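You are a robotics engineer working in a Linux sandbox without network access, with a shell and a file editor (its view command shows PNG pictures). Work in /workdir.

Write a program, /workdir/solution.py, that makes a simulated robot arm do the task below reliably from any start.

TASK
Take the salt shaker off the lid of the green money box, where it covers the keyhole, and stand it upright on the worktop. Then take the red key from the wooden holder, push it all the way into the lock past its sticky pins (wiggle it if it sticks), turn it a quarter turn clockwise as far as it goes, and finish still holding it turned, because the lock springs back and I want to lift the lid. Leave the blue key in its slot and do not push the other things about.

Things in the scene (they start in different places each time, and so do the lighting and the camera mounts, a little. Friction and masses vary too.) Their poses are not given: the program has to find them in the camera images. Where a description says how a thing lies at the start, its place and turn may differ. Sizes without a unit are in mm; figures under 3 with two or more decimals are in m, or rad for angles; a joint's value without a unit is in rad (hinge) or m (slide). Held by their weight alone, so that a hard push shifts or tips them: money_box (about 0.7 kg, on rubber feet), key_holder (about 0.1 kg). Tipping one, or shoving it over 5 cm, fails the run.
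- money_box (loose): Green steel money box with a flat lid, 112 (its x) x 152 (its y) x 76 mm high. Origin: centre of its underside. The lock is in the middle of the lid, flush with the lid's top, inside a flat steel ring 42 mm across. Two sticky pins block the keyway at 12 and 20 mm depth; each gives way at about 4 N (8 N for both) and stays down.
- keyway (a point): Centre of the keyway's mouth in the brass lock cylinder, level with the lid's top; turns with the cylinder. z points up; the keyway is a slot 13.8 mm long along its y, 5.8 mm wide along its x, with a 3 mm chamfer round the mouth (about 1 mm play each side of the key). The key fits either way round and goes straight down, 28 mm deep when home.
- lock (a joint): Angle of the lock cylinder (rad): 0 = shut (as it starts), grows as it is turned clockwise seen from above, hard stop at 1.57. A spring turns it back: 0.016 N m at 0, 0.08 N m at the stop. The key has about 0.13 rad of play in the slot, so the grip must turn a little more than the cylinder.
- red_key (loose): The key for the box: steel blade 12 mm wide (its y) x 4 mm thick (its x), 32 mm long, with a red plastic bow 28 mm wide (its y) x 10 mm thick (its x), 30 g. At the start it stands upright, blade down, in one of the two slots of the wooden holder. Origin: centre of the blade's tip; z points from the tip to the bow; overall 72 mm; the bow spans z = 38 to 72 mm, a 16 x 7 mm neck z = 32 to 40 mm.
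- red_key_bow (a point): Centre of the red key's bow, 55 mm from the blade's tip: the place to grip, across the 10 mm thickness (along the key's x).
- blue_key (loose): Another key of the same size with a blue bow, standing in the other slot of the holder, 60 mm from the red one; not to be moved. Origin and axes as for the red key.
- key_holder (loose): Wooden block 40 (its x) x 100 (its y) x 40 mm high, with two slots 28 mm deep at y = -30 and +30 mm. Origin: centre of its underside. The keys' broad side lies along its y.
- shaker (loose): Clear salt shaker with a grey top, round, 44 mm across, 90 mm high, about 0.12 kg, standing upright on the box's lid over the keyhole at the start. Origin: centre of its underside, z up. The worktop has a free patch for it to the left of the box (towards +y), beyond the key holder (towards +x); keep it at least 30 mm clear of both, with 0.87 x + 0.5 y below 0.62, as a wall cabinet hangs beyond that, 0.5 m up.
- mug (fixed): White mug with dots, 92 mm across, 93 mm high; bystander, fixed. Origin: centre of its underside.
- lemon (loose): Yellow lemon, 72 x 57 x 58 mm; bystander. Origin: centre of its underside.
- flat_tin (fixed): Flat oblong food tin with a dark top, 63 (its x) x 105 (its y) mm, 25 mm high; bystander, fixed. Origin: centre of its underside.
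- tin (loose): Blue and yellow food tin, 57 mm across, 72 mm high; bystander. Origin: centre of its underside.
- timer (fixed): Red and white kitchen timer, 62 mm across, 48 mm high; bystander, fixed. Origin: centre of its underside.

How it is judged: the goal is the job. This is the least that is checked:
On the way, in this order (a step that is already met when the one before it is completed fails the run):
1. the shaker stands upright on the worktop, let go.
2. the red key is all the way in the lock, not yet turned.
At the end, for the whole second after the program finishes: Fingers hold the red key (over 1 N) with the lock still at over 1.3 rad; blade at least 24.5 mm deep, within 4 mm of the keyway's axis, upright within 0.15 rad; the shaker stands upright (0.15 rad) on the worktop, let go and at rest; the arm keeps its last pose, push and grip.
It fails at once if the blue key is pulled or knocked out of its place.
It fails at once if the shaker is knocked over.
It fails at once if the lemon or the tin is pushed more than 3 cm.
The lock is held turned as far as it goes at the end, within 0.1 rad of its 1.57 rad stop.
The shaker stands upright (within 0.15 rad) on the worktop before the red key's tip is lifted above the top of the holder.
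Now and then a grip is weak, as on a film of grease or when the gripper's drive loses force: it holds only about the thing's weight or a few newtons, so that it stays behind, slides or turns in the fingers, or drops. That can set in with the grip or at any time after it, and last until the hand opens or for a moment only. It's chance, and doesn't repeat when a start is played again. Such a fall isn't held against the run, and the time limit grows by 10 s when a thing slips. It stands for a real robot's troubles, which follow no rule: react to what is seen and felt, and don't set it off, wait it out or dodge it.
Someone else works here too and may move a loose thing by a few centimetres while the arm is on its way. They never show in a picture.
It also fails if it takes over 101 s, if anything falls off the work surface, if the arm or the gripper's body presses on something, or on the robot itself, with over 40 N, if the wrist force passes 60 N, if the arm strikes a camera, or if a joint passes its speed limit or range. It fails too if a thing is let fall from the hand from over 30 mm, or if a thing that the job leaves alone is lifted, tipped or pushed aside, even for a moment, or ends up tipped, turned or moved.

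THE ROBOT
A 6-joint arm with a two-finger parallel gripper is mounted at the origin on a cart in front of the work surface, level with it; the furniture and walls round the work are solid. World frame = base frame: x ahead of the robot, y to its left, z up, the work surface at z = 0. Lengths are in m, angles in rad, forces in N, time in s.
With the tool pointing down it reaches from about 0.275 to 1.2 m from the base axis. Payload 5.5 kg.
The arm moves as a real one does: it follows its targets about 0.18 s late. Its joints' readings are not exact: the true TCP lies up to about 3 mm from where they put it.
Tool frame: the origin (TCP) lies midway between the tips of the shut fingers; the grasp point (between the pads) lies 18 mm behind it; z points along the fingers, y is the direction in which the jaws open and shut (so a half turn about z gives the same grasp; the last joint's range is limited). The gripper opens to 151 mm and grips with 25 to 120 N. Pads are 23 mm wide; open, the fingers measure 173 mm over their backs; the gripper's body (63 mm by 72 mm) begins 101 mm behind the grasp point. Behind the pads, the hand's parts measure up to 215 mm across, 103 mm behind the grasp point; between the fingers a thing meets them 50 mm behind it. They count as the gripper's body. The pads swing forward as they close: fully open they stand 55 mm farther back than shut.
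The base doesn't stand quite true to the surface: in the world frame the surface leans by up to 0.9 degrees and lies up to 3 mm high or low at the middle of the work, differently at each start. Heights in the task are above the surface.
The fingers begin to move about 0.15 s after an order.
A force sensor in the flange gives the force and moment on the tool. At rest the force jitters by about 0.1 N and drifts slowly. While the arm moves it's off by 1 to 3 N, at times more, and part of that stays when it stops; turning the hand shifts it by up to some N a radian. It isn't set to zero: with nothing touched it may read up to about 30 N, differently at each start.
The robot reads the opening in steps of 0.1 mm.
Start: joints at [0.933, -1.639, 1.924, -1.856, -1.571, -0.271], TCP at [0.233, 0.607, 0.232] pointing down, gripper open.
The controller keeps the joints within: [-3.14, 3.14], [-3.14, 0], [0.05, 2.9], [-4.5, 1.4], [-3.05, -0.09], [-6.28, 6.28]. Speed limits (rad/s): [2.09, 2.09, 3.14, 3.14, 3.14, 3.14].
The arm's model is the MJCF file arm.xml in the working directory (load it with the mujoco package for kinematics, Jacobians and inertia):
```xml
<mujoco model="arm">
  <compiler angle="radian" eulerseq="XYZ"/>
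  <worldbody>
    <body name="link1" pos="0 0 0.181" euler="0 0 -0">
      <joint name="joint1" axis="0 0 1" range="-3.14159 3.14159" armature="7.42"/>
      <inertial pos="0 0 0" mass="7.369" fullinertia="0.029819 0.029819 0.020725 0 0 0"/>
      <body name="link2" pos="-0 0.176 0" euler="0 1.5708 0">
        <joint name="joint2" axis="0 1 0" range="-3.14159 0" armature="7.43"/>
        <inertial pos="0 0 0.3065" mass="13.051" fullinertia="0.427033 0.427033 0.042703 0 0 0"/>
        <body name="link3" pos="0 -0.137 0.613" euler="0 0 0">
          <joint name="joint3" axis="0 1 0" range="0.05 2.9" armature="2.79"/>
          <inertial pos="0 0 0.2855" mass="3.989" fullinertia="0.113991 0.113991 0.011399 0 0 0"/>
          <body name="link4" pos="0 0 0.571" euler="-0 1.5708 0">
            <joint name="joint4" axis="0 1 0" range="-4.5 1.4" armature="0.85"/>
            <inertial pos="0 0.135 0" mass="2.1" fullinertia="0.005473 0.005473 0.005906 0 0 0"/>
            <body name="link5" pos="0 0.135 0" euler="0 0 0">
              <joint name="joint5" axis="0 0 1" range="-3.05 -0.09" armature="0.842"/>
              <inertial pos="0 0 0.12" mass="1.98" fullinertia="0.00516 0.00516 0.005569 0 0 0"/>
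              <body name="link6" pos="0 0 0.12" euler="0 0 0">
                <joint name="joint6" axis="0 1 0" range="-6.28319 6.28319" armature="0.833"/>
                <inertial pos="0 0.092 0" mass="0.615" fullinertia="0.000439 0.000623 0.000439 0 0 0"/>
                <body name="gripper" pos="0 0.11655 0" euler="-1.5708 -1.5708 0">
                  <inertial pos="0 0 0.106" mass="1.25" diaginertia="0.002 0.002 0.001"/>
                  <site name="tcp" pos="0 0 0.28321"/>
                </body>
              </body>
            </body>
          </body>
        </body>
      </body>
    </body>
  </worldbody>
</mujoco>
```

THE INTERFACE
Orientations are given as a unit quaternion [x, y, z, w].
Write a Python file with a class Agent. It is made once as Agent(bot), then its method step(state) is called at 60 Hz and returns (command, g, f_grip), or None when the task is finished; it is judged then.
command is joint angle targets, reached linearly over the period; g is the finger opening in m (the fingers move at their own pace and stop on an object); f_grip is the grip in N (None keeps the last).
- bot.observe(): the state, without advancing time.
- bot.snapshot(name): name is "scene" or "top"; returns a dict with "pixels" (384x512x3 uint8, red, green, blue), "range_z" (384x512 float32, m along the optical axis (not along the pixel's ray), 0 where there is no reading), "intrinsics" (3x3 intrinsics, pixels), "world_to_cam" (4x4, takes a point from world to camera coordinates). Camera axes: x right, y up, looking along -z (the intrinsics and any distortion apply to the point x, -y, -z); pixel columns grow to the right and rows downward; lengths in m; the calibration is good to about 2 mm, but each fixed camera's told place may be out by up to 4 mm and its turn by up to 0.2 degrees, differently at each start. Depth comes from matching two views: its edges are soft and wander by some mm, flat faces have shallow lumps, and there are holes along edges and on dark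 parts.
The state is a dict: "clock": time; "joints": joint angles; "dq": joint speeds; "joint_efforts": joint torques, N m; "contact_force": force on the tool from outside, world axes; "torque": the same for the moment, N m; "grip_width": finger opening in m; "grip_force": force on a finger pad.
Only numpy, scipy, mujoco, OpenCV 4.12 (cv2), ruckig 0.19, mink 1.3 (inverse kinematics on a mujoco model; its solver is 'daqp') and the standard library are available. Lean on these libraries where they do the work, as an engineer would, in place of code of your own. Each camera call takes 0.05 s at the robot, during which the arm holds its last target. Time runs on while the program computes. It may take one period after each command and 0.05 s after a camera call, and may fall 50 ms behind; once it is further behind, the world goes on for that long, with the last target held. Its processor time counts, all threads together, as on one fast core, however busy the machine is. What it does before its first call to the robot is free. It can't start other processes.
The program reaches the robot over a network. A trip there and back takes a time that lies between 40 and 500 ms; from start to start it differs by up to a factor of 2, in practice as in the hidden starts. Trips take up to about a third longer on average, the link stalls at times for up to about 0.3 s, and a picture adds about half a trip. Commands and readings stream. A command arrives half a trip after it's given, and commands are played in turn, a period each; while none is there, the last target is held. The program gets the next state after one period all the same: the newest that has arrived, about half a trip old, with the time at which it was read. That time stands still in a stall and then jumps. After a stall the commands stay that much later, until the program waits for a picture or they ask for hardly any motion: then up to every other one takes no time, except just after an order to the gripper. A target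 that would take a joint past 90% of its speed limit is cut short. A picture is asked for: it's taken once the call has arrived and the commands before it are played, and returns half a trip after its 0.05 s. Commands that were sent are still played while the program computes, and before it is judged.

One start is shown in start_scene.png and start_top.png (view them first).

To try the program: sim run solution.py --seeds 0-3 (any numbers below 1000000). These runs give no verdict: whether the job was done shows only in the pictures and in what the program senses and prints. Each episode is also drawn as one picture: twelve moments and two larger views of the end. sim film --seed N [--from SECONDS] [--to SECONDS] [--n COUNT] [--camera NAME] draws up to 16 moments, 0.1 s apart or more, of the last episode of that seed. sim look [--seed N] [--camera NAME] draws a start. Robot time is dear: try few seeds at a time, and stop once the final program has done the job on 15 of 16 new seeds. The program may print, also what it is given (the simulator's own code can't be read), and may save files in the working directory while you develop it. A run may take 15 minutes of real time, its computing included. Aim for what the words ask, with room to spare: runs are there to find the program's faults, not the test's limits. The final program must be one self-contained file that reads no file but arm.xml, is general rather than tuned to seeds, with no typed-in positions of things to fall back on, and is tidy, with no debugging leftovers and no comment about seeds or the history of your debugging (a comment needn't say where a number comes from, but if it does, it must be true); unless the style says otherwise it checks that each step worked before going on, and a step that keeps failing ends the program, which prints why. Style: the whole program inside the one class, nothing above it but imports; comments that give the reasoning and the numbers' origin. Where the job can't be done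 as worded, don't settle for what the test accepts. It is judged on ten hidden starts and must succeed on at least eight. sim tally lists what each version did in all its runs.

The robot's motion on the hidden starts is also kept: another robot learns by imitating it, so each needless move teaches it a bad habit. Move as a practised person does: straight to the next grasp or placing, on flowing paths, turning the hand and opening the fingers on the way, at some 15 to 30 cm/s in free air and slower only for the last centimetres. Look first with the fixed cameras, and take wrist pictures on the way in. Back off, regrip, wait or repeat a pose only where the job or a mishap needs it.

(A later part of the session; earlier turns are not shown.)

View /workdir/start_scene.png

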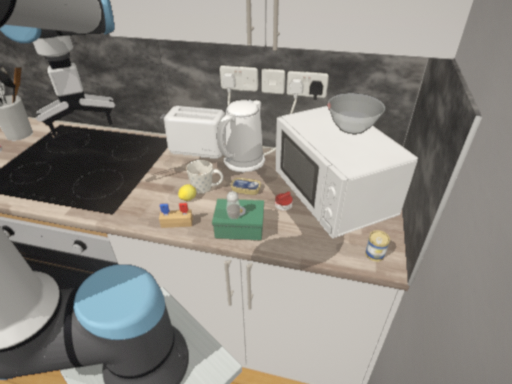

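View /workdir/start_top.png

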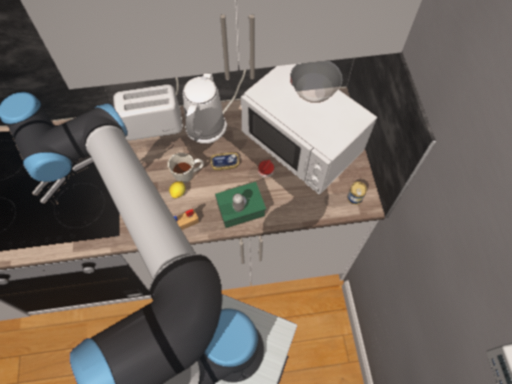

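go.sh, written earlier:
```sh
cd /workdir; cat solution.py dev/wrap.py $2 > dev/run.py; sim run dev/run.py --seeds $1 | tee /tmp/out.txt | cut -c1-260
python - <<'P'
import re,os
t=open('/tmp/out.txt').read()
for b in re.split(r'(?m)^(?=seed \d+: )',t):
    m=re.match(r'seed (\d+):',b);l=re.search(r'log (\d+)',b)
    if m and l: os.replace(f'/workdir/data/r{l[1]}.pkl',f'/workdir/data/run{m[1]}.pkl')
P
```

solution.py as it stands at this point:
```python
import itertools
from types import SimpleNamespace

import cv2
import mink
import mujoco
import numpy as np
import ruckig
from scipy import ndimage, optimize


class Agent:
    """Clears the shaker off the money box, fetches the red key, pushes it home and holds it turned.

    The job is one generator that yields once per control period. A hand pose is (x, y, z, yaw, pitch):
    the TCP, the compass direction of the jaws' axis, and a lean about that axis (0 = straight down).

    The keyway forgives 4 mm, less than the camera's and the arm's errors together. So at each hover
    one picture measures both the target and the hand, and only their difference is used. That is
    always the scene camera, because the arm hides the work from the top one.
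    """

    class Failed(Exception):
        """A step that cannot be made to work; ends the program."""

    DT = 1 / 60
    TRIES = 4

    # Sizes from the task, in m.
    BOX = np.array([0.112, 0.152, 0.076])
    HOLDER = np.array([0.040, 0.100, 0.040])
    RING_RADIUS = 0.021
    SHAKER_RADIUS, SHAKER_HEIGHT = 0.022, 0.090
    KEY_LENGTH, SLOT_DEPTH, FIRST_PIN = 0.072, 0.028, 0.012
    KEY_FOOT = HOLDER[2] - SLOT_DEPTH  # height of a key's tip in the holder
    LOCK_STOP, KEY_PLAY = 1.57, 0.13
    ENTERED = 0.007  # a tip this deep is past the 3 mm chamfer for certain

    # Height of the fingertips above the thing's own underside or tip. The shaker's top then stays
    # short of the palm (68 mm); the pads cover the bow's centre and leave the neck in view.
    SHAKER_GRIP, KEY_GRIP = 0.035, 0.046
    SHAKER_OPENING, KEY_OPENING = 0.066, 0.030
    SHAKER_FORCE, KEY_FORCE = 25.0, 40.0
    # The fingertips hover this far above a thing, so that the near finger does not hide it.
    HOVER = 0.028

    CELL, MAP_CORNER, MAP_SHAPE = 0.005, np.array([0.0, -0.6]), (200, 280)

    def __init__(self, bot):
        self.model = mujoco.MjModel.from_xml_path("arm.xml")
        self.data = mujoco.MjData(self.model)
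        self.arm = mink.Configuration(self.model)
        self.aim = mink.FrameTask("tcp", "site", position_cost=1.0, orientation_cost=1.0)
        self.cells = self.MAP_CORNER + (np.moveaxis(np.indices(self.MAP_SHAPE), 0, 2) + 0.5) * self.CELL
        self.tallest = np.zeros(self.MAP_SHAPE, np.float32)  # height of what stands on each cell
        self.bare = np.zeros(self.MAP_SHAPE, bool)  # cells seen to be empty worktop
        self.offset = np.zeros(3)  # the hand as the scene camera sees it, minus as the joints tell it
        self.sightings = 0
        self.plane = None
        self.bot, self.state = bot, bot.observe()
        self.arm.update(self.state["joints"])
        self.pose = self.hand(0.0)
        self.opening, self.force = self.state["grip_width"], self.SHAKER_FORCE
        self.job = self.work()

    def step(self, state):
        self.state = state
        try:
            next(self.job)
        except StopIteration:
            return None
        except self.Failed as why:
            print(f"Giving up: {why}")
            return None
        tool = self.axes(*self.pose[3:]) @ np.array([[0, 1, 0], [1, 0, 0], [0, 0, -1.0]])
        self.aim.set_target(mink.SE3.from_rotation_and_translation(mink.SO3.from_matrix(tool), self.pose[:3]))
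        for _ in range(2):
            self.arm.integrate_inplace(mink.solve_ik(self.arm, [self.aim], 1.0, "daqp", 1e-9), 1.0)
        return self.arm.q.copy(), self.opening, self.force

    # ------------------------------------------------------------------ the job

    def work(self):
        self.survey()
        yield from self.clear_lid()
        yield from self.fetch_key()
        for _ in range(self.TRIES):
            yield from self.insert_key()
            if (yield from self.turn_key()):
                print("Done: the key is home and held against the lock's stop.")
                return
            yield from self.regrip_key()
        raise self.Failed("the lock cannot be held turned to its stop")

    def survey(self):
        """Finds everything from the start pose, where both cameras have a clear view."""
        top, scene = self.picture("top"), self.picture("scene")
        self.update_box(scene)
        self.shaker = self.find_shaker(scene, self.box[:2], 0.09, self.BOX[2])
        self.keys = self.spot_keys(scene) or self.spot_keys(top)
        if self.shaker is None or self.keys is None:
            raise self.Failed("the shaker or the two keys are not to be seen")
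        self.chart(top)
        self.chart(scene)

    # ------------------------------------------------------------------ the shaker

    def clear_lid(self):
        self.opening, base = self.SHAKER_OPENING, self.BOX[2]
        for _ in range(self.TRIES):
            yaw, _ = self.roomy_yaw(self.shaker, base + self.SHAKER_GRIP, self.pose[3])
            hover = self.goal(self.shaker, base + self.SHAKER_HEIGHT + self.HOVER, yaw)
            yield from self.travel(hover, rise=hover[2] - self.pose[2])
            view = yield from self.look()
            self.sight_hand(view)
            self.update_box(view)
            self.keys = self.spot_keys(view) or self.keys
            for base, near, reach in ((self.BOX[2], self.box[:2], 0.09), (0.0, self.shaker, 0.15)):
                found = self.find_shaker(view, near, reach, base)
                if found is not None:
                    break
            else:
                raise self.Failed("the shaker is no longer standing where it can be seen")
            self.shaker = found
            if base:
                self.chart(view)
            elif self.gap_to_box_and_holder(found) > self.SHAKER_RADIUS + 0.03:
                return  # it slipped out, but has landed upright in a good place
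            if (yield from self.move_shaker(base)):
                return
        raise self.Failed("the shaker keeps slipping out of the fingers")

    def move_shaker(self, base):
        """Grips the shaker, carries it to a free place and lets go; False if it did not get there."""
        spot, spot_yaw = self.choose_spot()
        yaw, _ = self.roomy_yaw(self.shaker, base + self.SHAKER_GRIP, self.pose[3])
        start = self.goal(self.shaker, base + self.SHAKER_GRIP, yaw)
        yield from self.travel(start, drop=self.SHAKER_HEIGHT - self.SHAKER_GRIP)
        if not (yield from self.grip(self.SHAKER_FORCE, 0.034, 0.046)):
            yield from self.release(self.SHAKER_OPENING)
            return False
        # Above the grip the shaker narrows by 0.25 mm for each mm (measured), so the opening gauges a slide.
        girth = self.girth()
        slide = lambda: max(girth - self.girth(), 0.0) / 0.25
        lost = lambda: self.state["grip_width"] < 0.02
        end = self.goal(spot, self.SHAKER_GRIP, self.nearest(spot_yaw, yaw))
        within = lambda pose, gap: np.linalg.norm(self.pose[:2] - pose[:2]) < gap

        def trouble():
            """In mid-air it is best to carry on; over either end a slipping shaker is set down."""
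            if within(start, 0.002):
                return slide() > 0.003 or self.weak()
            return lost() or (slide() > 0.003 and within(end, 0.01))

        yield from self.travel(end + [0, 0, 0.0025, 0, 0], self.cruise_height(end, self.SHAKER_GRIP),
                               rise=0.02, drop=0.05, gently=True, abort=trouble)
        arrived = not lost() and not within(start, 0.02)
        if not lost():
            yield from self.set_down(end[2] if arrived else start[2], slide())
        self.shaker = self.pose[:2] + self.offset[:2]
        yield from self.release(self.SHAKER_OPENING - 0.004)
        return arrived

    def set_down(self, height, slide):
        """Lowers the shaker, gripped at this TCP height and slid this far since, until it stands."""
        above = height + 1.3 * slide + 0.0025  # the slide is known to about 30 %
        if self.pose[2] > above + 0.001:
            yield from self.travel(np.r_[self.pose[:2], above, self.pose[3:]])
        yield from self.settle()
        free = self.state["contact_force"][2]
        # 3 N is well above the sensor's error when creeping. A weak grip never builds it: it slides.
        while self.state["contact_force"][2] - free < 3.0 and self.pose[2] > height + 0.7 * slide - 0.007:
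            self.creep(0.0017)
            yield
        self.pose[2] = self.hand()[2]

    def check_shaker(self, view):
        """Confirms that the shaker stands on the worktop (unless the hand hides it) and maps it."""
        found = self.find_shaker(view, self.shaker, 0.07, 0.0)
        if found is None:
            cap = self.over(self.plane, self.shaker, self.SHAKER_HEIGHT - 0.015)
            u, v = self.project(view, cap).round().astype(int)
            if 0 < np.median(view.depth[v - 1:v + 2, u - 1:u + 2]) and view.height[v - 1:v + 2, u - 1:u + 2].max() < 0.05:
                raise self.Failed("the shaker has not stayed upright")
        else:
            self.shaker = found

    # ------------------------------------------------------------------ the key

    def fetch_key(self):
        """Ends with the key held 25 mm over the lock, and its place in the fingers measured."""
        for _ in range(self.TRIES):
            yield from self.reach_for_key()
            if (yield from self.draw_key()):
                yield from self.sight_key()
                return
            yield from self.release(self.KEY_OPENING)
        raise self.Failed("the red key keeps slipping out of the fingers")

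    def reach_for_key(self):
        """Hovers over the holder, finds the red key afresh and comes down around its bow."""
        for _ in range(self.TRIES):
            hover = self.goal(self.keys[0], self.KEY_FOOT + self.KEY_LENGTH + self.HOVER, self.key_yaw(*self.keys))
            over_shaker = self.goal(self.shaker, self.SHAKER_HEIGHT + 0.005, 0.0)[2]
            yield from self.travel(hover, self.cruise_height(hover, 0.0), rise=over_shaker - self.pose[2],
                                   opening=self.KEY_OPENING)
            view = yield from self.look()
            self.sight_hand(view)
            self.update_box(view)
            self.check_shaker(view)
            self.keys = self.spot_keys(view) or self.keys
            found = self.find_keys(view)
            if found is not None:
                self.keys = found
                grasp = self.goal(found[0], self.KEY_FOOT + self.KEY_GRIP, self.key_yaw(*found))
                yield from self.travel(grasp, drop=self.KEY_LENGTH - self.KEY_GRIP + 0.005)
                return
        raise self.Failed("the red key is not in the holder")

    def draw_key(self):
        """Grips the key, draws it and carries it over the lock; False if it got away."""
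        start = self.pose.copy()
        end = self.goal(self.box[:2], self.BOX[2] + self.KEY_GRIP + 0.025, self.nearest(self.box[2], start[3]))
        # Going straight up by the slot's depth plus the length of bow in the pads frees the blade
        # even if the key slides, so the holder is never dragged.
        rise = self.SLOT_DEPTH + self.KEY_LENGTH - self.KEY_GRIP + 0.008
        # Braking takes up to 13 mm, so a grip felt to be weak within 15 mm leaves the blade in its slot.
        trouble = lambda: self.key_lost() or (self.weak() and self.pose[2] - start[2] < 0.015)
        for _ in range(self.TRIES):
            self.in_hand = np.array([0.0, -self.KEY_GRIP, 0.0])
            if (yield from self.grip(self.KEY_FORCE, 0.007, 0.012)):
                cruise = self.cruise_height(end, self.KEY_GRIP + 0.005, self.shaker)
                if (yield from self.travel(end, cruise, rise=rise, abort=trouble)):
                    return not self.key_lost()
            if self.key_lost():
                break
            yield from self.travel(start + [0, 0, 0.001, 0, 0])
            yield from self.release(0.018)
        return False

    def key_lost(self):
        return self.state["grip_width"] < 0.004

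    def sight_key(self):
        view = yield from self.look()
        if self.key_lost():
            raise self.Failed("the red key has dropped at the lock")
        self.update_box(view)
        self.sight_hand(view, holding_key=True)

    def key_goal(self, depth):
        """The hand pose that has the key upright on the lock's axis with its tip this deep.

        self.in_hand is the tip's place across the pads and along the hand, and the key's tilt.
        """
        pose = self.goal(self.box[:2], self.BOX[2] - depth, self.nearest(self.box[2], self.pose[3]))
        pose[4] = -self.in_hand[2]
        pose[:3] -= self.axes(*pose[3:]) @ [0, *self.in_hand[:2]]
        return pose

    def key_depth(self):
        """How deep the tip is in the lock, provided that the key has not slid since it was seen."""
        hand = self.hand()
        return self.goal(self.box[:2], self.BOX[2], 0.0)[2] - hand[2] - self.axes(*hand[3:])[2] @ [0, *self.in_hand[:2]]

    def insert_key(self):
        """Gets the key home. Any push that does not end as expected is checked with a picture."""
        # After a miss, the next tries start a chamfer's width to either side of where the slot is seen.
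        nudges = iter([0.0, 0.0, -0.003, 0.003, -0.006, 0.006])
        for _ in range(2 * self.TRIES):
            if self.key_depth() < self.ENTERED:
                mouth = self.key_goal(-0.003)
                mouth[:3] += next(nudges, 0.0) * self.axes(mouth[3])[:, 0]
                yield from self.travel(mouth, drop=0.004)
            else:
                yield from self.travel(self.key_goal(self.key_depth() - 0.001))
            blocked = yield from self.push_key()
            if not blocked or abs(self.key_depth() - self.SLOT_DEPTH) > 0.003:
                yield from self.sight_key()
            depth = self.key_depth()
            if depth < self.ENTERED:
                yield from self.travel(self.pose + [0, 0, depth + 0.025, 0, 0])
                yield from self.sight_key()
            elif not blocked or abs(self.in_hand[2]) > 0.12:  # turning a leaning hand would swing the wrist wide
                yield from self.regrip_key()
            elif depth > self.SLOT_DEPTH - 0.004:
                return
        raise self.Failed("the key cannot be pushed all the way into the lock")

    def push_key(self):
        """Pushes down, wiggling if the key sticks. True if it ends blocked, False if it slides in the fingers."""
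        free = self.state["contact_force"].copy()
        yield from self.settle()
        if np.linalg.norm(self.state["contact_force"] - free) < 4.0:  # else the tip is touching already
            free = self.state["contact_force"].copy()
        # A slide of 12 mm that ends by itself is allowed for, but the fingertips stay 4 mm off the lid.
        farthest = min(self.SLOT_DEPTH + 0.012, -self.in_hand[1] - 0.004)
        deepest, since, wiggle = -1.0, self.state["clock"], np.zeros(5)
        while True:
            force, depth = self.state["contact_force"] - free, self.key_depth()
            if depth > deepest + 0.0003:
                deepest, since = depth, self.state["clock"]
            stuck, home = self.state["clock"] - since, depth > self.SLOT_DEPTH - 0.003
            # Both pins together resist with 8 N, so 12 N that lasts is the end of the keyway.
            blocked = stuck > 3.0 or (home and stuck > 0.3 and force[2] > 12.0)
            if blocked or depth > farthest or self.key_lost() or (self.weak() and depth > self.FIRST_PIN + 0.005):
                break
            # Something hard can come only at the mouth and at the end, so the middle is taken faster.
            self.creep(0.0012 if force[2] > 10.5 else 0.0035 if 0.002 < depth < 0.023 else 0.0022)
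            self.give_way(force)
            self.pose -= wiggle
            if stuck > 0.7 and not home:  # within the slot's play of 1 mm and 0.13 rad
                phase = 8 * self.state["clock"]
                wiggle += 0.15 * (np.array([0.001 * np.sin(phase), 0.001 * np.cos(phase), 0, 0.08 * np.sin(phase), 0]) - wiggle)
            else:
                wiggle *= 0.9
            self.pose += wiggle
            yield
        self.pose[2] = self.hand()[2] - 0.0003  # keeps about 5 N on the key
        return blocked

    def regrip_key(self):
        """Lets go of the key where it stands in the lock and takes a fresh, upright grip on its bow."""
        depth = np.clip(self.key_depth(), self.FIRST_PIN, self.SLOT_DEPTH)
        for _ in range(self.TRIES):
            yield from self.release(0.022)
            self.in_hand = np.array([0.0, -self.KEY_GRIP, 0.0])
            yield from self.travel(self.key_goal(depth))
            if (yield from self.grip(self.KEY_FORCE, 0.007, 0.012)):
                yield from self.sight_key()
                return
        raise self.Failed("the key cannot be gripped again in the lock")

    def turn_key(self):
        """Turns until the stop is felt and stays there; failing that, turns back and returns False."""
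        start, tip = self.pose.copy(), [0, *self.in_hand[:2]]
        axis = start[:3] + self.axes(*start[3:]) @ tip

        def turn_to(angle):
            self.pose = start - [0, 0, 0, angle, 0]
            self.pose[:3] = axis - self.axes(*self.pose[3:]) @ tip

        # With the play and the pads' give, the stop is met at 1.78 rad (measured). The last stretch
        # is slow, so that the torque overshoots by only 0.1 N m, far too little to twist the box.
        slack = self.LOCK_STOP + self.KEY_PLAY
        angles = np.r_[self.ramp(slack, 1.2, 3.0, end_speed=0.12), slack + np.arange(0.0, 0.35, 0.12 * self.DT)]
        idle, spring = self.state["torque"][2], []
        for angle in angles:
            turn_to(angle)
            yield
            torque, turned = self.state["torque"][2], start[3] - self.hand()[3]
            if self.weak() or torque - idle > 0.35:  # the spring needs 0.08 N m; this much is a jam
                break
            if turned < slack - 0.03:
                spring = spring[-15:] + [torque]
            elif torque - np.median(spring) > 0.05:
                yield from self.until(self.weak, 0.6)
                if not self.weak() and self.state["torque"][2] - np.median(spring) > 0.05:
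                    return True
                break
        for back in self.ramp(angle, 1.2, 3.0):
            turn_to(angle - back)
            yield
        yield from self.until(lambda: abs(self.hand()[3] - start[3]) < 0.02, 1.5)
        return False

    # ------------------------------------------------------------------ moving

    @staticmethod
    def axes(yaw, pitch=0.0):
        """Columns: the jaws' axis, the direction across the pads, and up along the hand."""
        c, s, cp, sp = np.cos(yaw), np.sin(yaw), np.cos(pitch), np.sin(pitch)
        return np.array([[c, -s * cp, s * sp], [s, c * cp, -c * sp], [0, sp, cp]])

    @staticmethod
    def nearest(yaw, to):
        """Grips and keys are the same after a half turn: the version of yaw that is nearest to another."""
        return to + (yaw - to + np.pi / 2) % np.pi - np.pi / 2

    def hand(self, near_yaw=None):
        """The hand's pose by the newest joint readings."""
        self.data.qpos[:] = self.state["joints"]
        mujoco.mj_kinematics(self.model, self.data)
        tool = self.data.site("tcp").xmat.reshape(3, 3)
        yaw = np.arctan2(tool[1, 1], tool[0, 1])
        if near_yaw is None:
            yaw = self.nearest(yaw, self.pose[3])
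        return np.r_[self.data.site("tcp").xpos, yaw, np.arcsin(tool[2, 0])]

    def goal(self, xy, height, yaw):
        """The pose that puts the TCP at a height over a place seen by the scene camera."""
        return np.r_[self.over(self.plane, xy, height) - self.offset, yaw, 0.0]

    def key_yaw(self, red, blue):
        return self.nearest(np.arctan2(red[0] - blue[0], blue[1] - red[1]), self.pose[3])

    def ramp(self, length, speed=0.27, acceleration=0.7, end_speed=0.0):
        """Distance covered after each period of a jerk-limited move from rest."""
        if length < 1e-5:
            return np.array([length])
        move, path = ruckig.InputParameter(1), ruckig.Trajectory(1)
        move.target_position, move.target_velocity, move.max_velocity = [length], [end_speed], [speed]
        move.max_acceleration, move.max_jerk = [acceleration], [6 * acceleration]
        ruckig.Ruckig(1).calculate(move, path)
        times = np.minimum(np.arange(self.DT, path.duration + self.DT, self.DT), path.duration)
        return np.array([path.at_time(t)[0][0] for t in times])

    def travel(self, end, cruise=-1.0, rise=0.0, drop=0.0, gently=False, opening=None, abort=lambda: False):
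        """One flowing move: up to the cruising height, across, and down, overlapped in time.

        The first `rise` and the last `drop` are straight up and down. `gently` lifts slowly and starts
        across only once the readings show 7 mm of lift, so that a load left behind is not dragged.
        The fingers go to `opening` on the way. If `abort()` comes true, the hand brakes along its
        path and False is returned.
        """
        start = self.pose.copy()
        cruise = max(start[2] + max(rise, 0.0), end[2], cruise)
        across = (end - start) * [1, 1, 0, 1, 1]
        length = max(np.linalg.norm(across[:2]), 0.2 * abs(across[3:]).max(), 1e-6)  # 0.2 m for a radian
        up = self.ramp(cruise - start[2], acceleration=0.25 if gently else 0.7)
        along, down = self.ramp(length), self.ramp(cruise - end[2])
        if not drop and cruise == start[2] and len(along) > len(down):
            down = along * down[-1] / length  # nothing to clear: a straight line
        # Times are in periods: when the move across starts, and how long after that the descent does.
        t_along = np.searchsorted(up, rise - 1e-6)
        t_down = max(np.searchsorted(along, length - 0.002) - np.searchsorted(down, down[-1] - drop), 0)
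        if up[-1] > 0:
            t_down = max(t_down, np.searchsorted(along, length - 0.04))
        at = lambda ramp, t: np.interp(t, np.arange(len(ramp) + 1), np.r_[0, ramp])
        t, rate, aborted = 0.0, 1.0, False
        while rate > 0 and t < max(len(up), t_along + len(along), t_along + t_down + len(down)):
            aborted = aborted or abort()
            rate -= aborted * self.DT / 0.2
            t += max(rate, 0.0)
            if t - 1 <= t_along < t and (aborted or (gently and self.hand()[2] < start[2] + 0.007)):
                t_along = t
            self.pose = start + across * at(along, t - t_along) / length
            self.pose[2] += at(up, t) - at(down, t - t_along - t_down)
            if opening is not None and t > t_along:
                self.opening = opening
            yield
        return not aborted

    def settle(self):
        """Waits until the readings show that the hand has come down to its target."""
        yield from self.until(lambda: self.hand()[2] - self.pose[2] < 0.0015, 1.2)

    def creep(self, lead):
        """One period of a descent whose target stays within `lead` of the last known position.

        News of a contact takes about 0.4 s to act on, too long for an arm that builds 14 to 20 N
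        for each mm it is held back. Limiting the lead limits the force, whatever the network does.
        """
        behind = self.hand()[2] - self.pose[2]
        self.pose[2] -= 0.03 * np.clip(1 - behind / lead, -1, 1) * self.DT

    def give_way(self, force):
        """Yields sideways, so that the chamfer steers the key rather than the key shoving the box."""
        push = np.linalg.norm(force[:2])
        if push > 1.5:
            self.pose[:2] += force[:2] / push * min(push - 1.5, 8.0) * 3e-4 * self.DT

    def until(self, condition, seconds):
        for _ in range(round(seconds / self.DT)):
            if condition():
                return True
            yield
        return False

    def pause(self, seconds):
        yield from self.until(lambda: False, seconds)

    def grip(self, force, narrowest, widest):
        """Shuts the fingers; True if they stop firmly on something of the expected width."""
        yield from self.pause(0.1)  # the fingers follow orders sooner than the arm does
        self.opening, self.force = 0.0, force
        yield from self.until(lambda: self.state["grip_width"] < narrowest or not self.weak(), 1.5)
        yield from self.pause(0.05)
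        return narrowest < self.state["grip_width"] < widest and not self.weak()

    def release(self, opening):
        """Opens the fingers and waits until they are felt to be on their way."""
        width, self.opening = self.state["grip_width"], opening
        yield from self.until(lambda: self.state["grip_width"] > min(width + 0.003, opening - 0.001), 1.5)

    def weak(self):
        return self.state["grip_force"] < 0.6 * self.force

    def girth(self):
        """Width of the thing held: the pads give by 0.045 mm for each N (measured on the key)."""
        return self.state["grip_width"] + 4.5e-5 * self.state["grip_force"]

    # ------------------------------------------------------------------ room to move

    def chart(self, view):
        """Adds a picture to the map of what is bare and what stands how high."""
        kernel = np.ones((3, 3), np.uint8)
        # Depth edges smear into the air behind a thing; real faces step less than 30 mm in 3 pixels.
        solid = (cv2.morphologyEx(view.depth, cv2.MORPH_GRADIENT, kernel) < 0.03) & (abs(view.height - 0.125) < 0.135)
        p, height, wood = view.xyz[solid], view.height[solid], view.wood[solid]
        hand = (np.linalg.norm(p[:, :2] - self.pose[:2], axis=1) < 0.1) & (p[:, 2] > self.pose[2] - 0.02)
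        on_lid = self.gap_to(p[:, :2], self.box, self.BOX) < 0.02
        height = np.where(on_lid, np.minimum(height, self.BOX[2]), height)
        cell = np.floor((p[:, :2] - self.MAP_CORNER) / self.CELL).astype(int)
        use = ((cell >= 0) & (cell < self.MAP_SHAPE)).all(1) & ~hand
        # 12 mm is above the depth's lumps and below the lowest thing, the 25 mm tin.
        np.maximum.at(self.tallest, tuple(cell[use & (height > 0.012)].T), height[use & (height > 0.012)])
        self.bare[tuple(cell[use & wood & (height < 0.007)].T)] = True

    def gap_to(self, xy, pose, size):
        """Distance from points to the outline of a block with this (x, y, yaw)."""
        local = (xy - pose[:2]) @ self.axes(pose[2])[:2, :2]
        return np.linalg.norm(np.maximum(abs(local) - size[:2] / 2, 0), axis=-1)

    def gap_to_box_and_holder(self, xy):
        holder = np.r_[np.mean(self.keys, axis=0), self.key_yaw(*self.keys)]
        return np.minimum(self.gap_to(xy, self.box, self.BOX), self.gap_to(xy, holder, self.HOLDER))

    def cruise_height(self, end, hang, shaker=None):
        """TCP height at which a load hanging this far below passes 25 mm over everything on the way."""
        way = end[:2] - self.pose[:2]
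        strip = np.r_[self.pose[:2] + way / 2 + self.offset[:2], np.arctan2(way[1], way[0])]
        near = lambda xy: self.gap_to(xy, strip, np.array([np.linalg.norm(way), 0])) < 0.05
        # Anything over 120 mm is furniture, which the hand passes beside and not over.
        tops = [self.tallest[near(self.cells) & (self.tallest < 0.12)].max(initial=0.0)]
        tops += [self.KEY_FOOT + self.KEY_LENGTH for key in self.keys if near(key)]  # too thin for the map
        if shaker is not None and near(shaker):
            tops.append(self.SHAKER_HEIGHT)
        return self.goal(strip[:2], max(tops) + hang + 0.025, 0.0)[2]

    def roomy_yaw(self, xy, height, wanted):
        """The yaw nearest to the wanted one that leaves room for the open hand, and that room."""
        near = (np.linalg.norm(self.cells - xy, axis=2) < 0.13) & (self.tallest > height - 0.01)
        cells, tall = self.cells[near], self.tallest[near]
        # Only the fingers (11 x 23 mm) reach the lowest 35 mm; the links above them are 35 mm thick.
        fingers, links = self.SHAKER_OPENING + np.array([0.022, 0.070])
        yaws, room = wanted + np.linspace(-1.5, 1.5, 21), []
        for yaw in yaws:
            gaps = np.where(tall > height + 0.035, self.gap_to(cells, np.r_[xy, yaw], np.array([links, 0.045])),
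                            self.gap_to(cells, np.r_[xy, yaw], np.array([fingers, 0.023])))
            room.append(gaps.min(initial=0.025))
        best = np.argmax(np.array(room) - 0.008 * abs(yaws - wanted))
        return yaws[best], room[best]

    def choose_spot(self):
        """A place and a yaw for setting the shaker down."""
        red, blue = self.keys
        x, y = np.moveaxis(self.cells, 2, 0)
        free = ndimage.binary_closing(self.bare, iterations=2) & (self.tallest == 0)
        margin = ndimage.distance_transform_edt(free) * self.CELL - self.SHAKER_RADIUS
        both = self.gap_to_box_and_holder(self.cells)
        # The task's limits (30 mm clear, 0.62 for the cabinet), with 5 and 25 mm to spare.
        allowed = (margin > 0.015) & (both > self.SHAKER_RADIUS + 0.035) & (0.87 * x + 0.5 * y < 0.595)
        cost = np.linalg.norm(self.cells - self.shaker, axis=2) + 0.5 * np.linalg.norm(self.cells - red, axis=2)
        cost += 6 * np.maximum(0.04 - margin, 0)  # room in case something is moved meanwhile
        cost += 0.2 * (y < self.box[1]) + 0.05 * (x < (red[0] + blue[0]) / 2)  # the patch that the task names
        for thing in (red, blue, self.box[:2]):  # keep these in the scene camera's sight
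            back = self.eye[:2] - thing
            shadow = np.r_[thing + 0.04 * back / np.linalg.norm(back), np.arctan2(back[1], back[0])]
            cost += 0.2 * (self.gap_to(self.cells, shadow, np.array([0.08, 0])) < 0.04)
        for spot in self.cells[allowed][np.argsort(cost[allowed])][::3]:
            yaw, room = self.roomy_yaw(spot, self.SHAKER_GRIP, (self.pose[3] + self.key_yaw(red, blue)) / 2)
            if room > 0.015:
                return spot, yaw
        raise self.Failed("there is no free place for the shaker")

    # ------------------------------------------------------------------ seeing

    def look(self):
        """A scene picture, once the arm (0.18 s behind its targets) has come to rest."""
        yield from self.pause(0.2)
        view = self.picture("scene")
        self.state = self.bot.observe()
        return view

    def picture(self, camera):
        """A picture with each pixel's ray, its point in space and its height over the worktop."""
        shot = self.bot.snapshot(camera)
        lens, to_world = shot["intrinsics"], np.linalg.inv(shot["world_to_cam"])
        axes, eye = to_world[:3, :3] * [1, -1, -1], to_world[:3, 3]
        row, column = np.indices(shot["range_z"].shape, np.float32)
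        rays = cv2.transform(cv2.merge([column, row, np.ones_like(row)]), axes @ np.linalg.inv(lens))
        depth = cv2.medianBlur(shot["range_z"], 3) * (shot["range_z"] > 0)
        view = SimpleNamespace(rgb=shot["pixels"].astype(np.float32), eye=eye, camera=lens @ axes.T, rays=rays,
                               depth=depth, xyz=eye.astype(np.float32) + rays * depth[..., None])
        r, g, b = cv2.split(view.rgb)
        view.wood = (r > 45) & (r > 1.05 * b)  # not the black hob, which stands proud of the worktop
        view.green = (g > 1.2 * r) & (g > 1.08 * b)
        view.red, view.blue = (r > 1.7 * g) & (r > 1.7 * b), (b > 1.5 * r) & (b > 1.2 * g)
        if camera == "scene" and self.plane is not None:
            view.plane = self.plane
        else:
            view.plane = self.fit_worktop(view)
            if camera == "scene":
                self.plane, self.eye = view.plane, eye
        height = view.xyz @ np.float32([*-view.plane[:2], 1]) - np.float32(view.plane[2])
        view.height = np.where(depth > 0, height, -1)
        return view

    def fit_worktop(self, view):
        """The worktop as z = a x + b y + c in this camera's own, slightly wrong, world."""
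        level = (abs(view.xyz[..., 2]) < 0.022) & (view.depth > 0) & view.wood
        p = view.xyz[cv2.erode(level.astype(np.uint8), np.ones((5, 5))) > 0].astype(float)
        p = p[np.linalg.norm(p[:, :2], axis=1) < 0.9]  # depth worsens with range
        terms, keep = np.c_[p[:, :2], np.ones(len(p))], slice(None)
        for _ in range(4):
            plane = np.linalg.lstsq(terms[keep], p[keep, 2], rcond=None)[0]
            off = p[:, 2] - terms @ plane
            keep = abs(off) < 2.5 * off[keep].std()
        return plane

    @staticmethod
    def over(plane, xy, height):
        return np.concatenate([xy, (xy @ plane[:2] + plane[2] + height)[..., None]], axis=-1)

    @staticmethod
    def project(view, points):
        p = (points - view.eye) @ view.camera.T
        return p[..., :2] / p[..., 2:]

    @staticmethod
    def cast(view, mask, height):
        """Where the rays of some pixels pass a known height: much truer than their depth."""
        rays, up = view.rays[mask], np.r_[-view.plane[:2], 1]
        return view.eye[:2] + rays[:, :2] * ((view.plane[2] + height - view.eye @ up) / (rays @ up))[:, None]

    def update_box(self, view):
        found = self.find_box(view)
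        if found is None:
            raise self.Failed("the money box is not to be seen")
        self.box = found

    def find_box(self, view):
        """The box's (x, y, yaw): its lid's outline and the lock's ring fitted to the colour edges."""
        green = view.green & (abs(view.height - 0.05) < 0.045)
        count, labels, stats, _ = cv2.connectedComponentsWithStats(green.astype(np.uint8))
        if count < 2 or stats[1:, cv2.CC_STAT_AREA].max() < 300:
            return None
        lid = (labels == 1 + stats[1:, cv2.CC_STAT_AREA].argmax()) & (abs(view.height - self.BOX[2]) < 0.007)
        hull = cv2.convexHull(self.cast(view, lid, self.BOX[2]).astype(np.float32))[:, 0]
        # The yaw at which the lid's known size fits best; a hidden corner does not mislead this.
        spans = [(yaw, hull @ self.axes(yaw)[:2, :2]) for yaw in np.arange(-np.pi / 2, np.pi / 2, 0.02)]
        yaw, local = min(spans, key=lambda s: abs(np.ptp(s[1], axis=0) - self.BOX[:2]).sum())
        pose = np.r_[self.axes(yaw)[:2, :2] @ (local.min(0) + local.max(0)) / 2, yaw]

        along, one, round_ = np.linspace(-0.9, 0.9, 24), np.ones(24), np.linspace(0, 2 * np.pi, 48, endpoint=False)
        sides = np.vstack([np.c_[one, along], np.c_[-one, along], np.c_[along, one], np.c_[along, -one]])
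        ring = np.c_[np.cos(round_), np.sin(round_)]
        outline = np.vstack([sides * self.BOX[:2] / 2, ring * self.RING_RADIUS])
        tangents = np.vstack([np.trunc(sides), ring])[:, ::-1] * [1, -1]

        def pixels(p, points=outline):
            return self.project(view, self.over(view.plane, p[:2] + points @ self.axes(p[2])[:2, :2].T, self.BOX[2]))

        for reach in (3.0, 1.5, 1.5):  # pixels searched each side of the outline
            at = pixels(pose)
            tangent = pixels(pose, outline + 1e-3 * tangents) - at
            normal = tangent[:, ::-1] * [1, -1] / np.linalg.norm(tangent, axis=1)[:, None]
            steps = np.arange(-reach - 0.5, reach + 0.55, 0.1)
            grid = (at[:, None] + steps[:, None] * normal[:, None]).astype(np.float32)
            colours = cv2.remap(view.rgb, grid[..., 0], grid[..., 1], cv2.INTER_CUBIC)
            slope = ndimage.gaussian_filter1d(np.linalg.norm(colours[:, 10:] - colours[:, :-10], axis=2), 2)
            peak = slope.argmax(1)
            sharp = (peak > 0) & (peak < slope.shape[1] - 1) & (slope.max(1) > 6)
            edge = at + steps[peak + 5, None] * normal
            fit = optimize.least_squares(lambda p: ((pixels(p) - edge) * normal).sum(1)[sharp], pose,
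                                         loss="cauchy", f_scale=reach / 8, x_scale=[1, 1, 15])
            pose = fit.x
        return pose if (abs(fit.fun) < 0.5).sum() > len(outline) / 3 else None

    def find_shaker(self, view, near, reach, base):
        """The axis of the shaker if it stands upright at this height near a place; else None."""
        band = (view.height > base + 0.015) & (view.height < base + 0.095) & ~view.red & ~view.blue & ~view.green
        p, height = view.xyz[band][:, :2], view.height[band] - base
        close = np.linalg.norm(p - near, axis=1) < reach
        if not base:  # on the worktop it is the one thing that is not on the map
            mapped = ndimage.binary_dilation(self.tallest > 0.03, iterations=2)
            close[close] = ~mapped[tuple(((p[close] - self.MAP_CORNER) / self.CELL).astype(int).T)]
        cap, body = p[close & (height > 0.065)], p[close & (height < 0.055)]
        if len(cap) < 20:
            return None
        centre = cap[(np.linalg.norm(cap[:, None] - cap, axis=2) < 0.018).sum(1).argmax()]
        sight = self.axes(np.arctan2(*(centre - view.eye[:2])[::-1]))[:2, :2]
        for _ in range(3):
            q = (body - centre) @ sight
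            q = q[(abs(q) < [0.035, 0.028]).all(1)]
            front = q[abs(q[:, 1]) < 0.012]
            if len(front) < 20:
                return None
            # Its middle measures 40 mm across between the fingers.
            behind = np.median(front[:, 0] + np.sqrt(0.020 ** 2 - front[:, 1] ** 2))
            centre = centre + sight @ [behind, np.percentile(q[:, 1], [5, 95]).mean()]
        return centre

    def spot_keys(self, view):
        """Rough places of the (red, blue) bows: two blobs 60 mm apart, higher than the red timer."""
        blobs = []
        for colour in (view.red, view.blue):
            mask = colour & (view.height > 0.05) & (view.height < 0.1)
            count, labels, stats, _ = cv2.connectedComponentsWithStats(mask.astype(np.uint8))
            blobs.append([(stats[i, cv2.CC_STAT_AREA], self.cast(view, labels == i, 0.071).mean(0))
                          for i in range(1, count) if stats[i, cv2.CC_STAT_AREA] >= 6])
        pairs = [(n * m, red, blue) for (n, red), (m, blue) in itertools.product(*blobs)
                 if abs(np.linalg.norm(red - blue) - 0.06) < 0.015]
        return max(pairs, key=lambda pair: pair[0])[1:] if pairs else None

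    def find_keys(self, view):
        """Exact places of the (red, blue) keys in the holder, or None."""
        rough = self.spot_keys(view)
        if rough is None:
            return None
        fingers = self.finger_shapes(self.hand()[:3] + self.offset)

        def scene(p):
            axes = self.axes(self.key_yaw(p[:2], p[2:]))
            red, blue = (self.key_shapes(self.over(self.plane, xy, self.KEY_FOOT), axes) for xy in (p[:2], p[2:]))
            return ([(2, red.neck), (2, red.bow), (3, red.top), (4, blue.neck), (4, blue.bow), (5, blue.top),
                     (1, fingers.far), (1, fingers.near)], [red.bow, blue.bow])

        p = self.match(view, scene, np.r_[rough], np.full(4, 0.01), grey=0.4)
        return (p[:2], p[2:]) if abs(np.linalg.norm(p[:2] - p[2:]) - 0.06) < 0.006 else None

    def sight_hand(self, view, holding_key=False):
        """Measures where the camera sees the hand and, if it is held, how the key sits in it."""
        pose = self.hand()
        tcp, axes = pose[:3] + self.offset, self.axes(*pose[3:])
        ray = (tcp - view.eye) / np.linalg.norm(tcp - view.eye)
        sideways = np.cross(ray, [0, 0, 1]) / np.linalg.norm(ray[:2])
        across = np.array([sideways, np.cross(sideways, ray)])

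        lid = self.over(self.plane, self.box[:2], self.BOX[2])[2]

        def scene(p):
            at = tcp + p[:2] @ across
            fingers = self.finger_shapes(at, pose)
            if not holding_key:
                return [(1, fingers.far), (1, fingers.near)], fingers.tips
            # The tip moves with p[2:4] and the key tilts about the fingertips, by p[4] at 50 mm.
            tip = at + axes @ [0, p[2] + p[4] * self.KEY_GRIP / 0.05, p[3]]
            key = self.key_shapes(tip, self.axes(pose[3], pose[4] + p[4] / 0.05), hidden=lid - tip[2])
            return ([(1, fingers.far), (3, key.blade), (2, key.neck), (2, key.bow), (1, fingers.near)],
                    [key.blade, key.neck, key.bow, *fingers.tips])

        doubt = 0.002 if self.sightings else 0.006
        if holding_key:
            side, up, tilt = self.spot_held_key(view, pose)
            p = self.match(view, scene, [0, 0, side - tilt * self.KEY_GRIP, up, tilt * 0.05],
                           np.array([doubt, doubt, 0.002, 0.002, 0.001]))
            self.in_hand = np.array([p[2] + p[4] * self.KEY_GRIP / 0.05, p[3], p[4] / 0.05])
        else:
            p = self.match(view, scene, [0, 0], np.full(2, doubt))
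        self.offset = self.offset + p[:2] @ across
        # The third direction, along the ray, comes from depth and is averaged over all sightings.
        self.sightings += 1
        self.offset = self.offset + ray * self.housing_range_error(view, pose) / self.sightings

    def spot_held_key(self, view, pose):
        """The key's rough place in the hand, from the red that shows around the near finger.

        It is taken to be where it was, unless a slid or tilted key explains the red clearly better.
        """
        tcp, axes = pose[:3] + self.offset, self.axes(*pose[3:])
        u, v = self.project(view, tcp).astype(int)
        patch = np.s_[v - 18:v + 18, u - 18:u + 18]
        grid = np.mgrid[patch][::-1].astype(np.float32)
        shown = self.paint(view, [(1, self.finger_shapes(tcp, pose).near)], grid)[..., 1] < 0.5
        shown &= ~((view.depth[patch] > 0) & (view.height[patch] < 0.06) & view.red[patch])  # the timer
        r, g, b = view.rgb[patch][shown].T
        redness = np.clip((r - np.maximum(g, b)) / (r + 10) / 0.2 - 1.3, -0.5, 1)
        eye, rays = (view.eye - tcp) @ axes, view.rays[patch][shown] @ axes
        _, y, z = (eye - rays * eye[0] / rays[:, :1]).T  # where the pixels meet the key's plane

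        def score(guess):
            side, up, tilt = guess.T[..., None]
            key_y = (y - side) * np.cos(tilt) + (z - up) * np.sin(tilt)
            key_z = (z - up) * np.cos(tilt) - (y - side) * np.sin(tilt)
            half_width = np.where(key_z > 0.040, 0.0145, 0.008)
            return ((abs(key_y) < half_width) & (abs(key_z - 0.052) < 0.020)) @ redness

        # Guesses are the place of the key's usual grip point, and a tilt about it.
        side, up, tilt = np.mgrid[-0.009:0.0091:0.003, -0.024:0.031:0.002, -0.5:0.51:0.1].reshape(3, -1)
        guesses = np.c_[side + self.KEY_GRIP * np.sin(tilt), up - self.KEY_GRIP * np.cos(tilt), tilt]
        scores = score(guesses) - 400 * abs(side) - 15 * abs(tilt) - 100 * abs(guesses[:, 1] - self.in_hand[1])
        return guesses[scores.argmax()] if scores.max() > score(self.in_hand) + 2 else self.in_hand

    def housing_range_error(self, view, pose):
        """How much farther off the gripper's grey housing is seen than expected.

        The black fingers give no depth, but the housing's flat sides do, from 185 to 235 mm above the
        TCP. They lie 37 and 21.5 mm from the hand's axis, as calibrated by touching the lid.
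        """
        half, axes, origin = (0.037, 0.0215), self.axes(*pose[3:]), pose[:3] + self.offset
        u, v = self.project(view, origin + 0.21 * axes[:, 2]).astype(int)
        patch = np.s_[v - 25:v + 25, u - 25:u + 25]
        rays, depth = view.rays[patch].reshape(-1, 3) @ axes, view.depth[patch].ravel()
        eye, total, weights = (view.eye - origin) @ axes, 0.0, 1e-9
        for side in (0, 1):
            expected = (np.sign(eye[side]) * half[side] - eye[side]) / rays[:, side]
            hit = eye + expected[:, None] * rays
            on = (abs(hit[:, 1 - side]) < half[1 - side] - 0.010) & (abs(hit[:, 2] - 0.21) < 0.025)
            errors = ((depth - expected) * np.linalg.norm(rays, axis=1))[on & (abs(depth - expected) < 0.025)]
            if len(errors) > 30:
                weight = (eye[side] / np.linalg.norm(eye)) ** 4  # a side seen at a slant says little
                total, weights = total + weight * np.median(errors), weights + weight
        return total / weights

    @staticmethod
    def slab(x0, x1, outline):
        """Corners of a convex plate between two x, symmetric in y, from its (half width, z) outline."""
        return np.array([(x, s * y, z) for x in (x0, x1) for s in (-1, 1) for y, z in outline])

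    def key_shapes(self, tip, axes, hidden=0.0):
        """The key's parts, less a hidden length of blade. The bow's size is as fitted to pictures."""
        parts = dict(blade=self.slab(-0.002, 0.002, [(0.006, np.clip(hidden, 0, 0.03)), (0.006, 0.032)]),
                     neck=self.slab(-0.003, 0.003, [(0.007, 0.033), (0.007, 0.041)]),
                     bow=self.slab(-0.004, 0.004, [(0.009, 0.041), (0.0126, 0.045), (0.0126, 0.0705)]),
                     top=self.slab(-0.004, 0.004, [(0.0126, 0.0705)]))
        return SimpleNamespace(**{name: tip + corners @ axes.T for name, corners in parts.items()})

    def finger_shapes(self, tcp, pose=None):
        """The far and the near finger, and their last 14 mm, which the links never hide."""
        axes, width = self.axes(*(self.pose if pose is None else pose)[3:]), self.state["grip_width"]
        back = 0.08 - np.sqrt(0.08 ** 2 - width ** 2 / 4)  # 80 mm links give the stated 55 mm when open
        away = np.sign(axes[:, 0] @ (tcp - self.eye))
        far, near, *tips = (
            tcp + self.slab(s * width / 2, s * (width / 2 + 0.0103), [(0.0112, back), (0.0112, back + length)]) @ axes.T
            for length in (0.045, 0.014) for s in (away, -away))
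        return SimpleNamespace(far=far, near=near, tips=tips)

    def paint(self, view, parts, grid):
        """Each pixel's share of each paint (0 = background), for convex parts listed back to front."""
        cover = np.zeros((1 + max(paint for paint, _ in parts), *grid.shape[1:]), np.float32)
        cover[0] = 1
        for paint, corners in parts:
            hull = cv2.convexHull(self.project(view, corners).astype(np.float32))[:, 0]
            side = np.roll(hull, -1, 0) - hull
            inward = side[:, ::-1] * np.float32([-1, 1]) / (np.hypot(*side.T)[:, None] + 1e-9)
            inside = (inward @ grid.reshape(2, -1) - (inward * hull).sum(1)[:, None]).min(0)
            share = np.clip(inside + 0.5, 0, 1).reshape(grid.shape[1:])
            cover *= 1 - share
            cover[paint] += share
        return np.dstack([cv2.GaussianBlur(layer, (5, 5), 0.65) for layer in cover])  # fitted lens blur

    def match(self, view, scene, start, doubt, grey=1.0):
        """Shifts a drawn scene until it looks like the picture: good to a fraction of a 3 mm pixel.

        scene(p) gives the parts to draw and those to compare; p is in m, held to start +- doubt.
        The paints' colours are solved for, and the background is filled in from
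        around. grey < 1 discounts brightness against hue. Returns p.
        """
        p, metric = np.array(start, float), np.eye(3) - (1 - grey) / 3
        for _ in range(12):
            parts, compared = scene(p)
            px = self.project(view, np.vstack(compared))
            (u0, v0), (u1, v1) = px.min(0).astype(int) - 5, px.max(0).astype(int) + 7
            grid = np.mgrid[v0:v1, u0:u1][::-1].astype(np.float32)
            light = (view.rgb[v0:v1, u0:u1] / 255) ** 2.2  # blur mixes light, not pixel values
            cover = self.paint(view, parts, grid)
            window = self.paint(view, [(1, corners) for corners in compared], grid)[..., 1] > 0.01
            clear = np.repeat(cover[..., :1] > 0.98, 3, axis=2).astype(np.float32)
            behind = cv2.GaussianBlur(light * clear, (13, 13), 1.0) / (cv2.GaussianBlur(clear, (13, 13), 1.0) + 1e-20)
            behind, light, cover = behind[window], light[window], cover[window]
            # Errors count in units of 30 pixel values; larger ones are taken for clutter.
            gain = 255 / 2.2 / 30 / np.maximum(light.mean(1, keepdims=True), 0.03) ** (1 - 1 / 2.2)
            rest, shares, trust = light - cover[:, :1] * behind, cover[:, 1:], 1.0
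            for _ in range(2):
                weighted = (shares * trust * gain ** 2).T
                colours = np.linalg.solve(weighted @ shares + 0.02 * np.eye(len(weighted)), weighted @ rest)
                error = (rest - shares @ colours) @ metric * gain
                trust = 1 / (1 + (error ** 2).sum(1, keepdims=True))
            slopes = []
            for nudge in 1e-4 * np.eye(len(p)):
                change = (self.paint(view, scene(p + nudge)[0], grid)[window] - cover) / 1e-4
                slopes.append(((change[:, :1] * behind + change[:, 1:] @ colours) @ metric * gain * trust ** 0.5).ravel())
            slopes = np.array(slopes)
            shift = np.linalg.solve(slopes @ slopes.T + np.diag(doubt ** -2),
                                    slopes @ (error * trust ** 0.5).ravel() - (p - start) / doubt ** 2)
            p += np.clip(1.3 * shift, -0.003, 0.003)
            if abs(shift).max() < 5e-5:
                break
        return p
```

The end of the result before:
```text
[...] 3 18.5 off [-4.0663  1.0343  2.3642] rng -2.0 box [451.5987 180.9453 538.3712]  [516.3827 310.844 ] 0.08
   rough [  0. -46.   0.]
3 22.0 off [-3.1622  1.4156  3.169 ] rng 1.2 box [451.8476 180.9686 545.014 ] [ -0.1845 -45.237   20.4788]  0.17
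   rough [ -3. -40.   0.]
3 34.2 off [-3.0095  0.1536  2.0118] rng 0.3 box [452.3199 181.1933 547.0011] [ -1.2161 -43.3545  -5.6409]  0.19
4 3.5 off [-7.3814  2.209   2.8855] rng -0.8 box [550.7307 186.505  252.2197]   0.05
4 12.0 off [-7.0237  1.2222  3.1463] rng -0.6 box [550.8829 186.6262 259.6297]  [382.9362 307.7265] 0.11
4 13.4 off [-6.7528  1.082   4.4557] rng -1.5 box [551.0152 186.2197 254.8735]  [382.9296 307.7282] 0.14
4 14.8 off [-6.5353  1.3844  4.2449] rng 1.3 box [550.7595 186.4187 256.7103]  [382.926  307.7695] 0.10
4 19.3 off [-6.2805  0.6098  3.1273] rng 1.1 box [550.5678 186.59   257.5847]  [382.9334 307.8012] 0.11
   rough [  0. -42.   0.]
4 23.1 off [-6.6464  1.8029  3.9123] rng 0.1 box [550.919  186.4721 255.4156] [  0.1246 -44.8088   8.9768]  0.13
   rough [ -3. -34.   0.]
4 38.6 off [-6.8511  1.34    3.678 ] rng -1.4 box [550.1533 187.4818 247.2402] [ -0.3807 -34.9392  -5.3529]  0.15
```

```bash
cd /workdir; python - <<'E'
s=open('solution.py').read()
s=s.replace("patch = np.s_[v - 18:v + 18, u - 18:u + 18]","patch = np.s_[v - 15:v + 12, u - 11:u + 12]")
s=s.replace("_, y, z = (eye - rays * eye[0] / rays[:, :1]).T  # where the pixels meet the key's plane","_, y, z = np.float32(eye - rays * eye[0] / rays[:, :1]).T  # where the pixels meet the key's plane")
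s=s.replace("side, up, tilt = guess.T[..., None]","side, up, tilt = np.float32(guess).T[..., None]")
open('solution.py','w').write(s)
E
bash dev/go.sh 5-10
```

```text
seed 5: ran (30.35 s, 0.2 s of it while the program computed)
  peaks (forces smoothed over 0.04 s; joint_speed as a share of its limit): {'wrist_N': 22.26, 'joint_speed': 0.38}
  printed:
    4.4 off [0.9696 6.0139 0.2264] box [525.1999  70.511  503.2568] shaker [536.7437  48.8157] red [455.5613 350.1838] inhand 0
    9.4 SET 2.0 slide 2.8
    12.1 off [ 0.4566  5.196  -2.1463] box [525.5619  70.5499 501.5768] shaker [452.5 192.5] red [453.9822 350.4079] inhand 0
    16.4 off [ 1.828   5.6188 -0.8181] box [525.26    71.0744 502.802 ] shaker [453.5529 192.8019] red [456.5651 351.7053] inhand [ -0.0604 -48.8189   3.402 ]
    24.4 PUSH True depth 29.2 shift [ 0.8504 -0.6585]
    28.5 TURN True 1.884 0.326
    Done: the key is home and held against the lock's stop.
    log 52050
seed 6: ran (27.31 s, 0.25 s of it while the program computed)
  peaks (forces smoothed over 0.04 s; joint_speed as a share of its limit): {'wrist_N': 22.03, 'joint_speed': 0.38}
  printed:
    3.3 off [-0.4122  5.529   2.0335] box [495.2005 177.947  243.5313] shaker [489.0496 198.3363] red [375.836 436.344] inhand 0
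    8.1 SET 0.3 slide 0.4
    10.5 off [0.6059 4.7876 1.6839] box [495.2879 177.9279 242.5316] shaker [387.5 287.5] red [376.1249 436.2994] inhand 0
    14.4 off [0.8215 5.7452 3.2179] box [495.3819 178.0086 240.2037] shaker [389.6606 284.5097] red [377.3753 437.0503] inhand [  1.7845 -49.3093  -4.2248]
    21.9 PUSH True depth 29.4 shift [ 0.8747 -0.1323]
    25.7 TURN True 1.856 -0.184
    Done: the key is home and held against the lock's stop.
    log 88643
seed 7: ran (27.53 s, 0.33 s of it while the program computed)
  peaks (forces smoothed over 0.04 s; joint_speed as a share of its limit): {'wrist_N': 20.37, 'joint_speed': 0.38}
  printed:
    3.2 off [-3.8634  3.7131  0.6183] box [445.9773 208.9621 337.969 ] shaker [434.0935 237.1893] red [362.2595 406.1042] inhand 0
    8.2 SET -0.1 slide 0.4
    10.6 off [-2.1126  2.6184 -0.4038] box [446.0764 209.2414 336.7201] shaker [362.5 322.5] red [361.0899 404.4985] inhand 0
    14.6 off [-1.9081  3.9115  0.0799] box [445.9271 208.7078 335.1438] shaker [363.7532 322.8588] red [364.6624 410.9295] inhand [ -0.795  -52.2015  -4.8967]
    22.0 PUSH True depth 29.8 shift [1.2044 0.2866]
    25.9 TURN True 1.858 0.106
    Done: the key is home and held against the lock's stop.
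    log 55889
seed 8: ran (59.08 s, 0.89 s of it while the program computed)
  peaks (forces smoothed over 0.04 s; joint_speed as a share of its limit): {'wrist_N': 19.76, 'joint_speed': 0.42}
  printed:
    4.1 off [ 2.6226  6.4992 -0.3942] box [509.977   87.6219 677.716 ] shaker [521.1855  91.3255] red [400.4139 220.0319] inhand 0
    9.3 SET 0.1 slide 0.4
    11.8 off [ 4.7129  4.9998 -0.1943] box [510.126   87.7873 674.5495] shaker [492.5 242.5] red [401.0586 220.4879] inhand 0
    15.7 off [4.5382 5.1857 0.4504] box [510.1986  88.1047 677.869 ] shaker [493.8858 242.6524] red [403.0454 224.2025] inhand [  3.2461 -46.1634   2.9908]
    20.4 PUSH False depth 17.0 shift [ 0.0164 -0.0212]
    21.1 off [4.6815 4.4731 0.1141] box [510.1319  87.9936 677.9808] shaker [493.8858 242.6524] red [403.0454 224.2025] inhand [  3.3482 -43.4551  -5.7481]
    21.1 RELEASE insert_key/sight_key/look/pause/until 0.009894 3.1145913898944855
    23.0 off [ 4.2216  4.3391 -0.2273] box [510.3826  88.0348 679.185 ] shaker [493.8858 242.6524] red [403.0454 224.2025] inhand [ 12.5098 -42.0149   8.2667]
    24.7 PUSH False depth 17.0 shift [ 0.0018 -0.0066]
    25.2 off [ 4.2476  4.3013 -0.1696] box [509.8381  87.8407 677.8571] shaker [493.8858 242.6524] red [403.0454 224.2025] inhand [ 13.9379 -38.799    3.478 ]
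    27.4 off [ 3.7751  3.806  -0.8821] box [510.1815  87.9885 674.7613] shaker [493.8858 242.6524] red [403.0454 224.2025] inhand [ 12.3347 -42.9999   7.8362]
    53.2 PUSH True depth 25.0 shift [ 0.828  -1.8217]
    57.2 TURN True 1.874 0.135
    Done: the key is home and held against the lock's stop.
    log 42369
seed 9: ran (26.28 s)
  peaks (forces smoothed over 0.04 s; joint_speed as a share of its limit): {'wrist_N': 20.14, 'joint_speed': 0.42}
  printed:
    3.4 off [-6.916   1.9174  7.6869] box [492.6935 163.5508 666.8126] shaker [510.1252 142.6297] red [477.9024 396.9604] inhand 0
    8.2 SET 0.2 slide 0.4
    10.7 off [-6.7079  0.1914  7.7616] box [493.0235 163.6372 667.5228] shaker [387.5 252.5] red [477.5684 397.1452] inhand 0
    14.5 off [-7.056   1.648   9.2337] box [492.7916 163.5035 663.3298] shaker [388.4039 249.7071] red [480.506  400.6242] inhand [  2.7831 -50.3191 -20.6007]
    21.0 PUSH True depth 29.3 shift [0.2737 1.023 ]
    24.7 TURN True 1.828 0.343
    Done: the key is home and held against the lock's stop.
    log 66186
seed 10: ran (34.12 s, 0.06 s of it while the program computed)
  peaks (forces smoothed over 0.04 s; joint_speed as a share of its limit): {'wrist_N': 23.21, 'joint_speed': 0.38}
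  printed:
    4.0 off [-1.3906  5.1269  5.114 ] box [510.8584  97.7288 287.6764] shaker [531.7162  75.6924] red [390.4705 319.9674] inhand 0
    9.5 SET -0.2 slide 0.4
    12.1 off [0.8639 1.7206 4.182 ] box [510.1685  97.5829 281.0658] shaker [447.5 237.5] red [389.526  317.1866] inhand 0
    14.4 RELEASE fetch_key/draw_key/travel 0.009792 2.2089649736881256
    18.2 off [-0.3839  4.2357  4.9353] box [510.594   97.6804 286.8501] shaker [447.9863 236.9245] red [392.2424 319.9195] inhand [ -0.1842 -55.4384 -14.6079]
    27.4 PUSH True depth 35.2 shift [ 1.0595 -0.4688]
    27.9 off [0.2192 3.2239 5.4786] box [511.0268  97.4525 279.5878] shaker [447.9863 236.9245] red [392.2424 319.9195] inhand [ -1.3732 -54.1984 -18.17  ]
    32.4 TURN True 1.920 -0.245
    Done: the key is home and held against the lock's stop.
    log 52056
seed 5 drawn, picture: /workdir/pics/film_21_5.png
seed 6 drawn, picture: /workdir/pics/film_21_6.png
seed 7 drawn, picture: /workdir/pics/film_21_7.png
seed 8 drawn, picture: /workdir/pics/film_21_8.png
seed 9 drawn, picture: /workdir/pics/film_21_9.png
seed 10 drawn, picture: /workdir/pics/film_21_10.png
6 run
```

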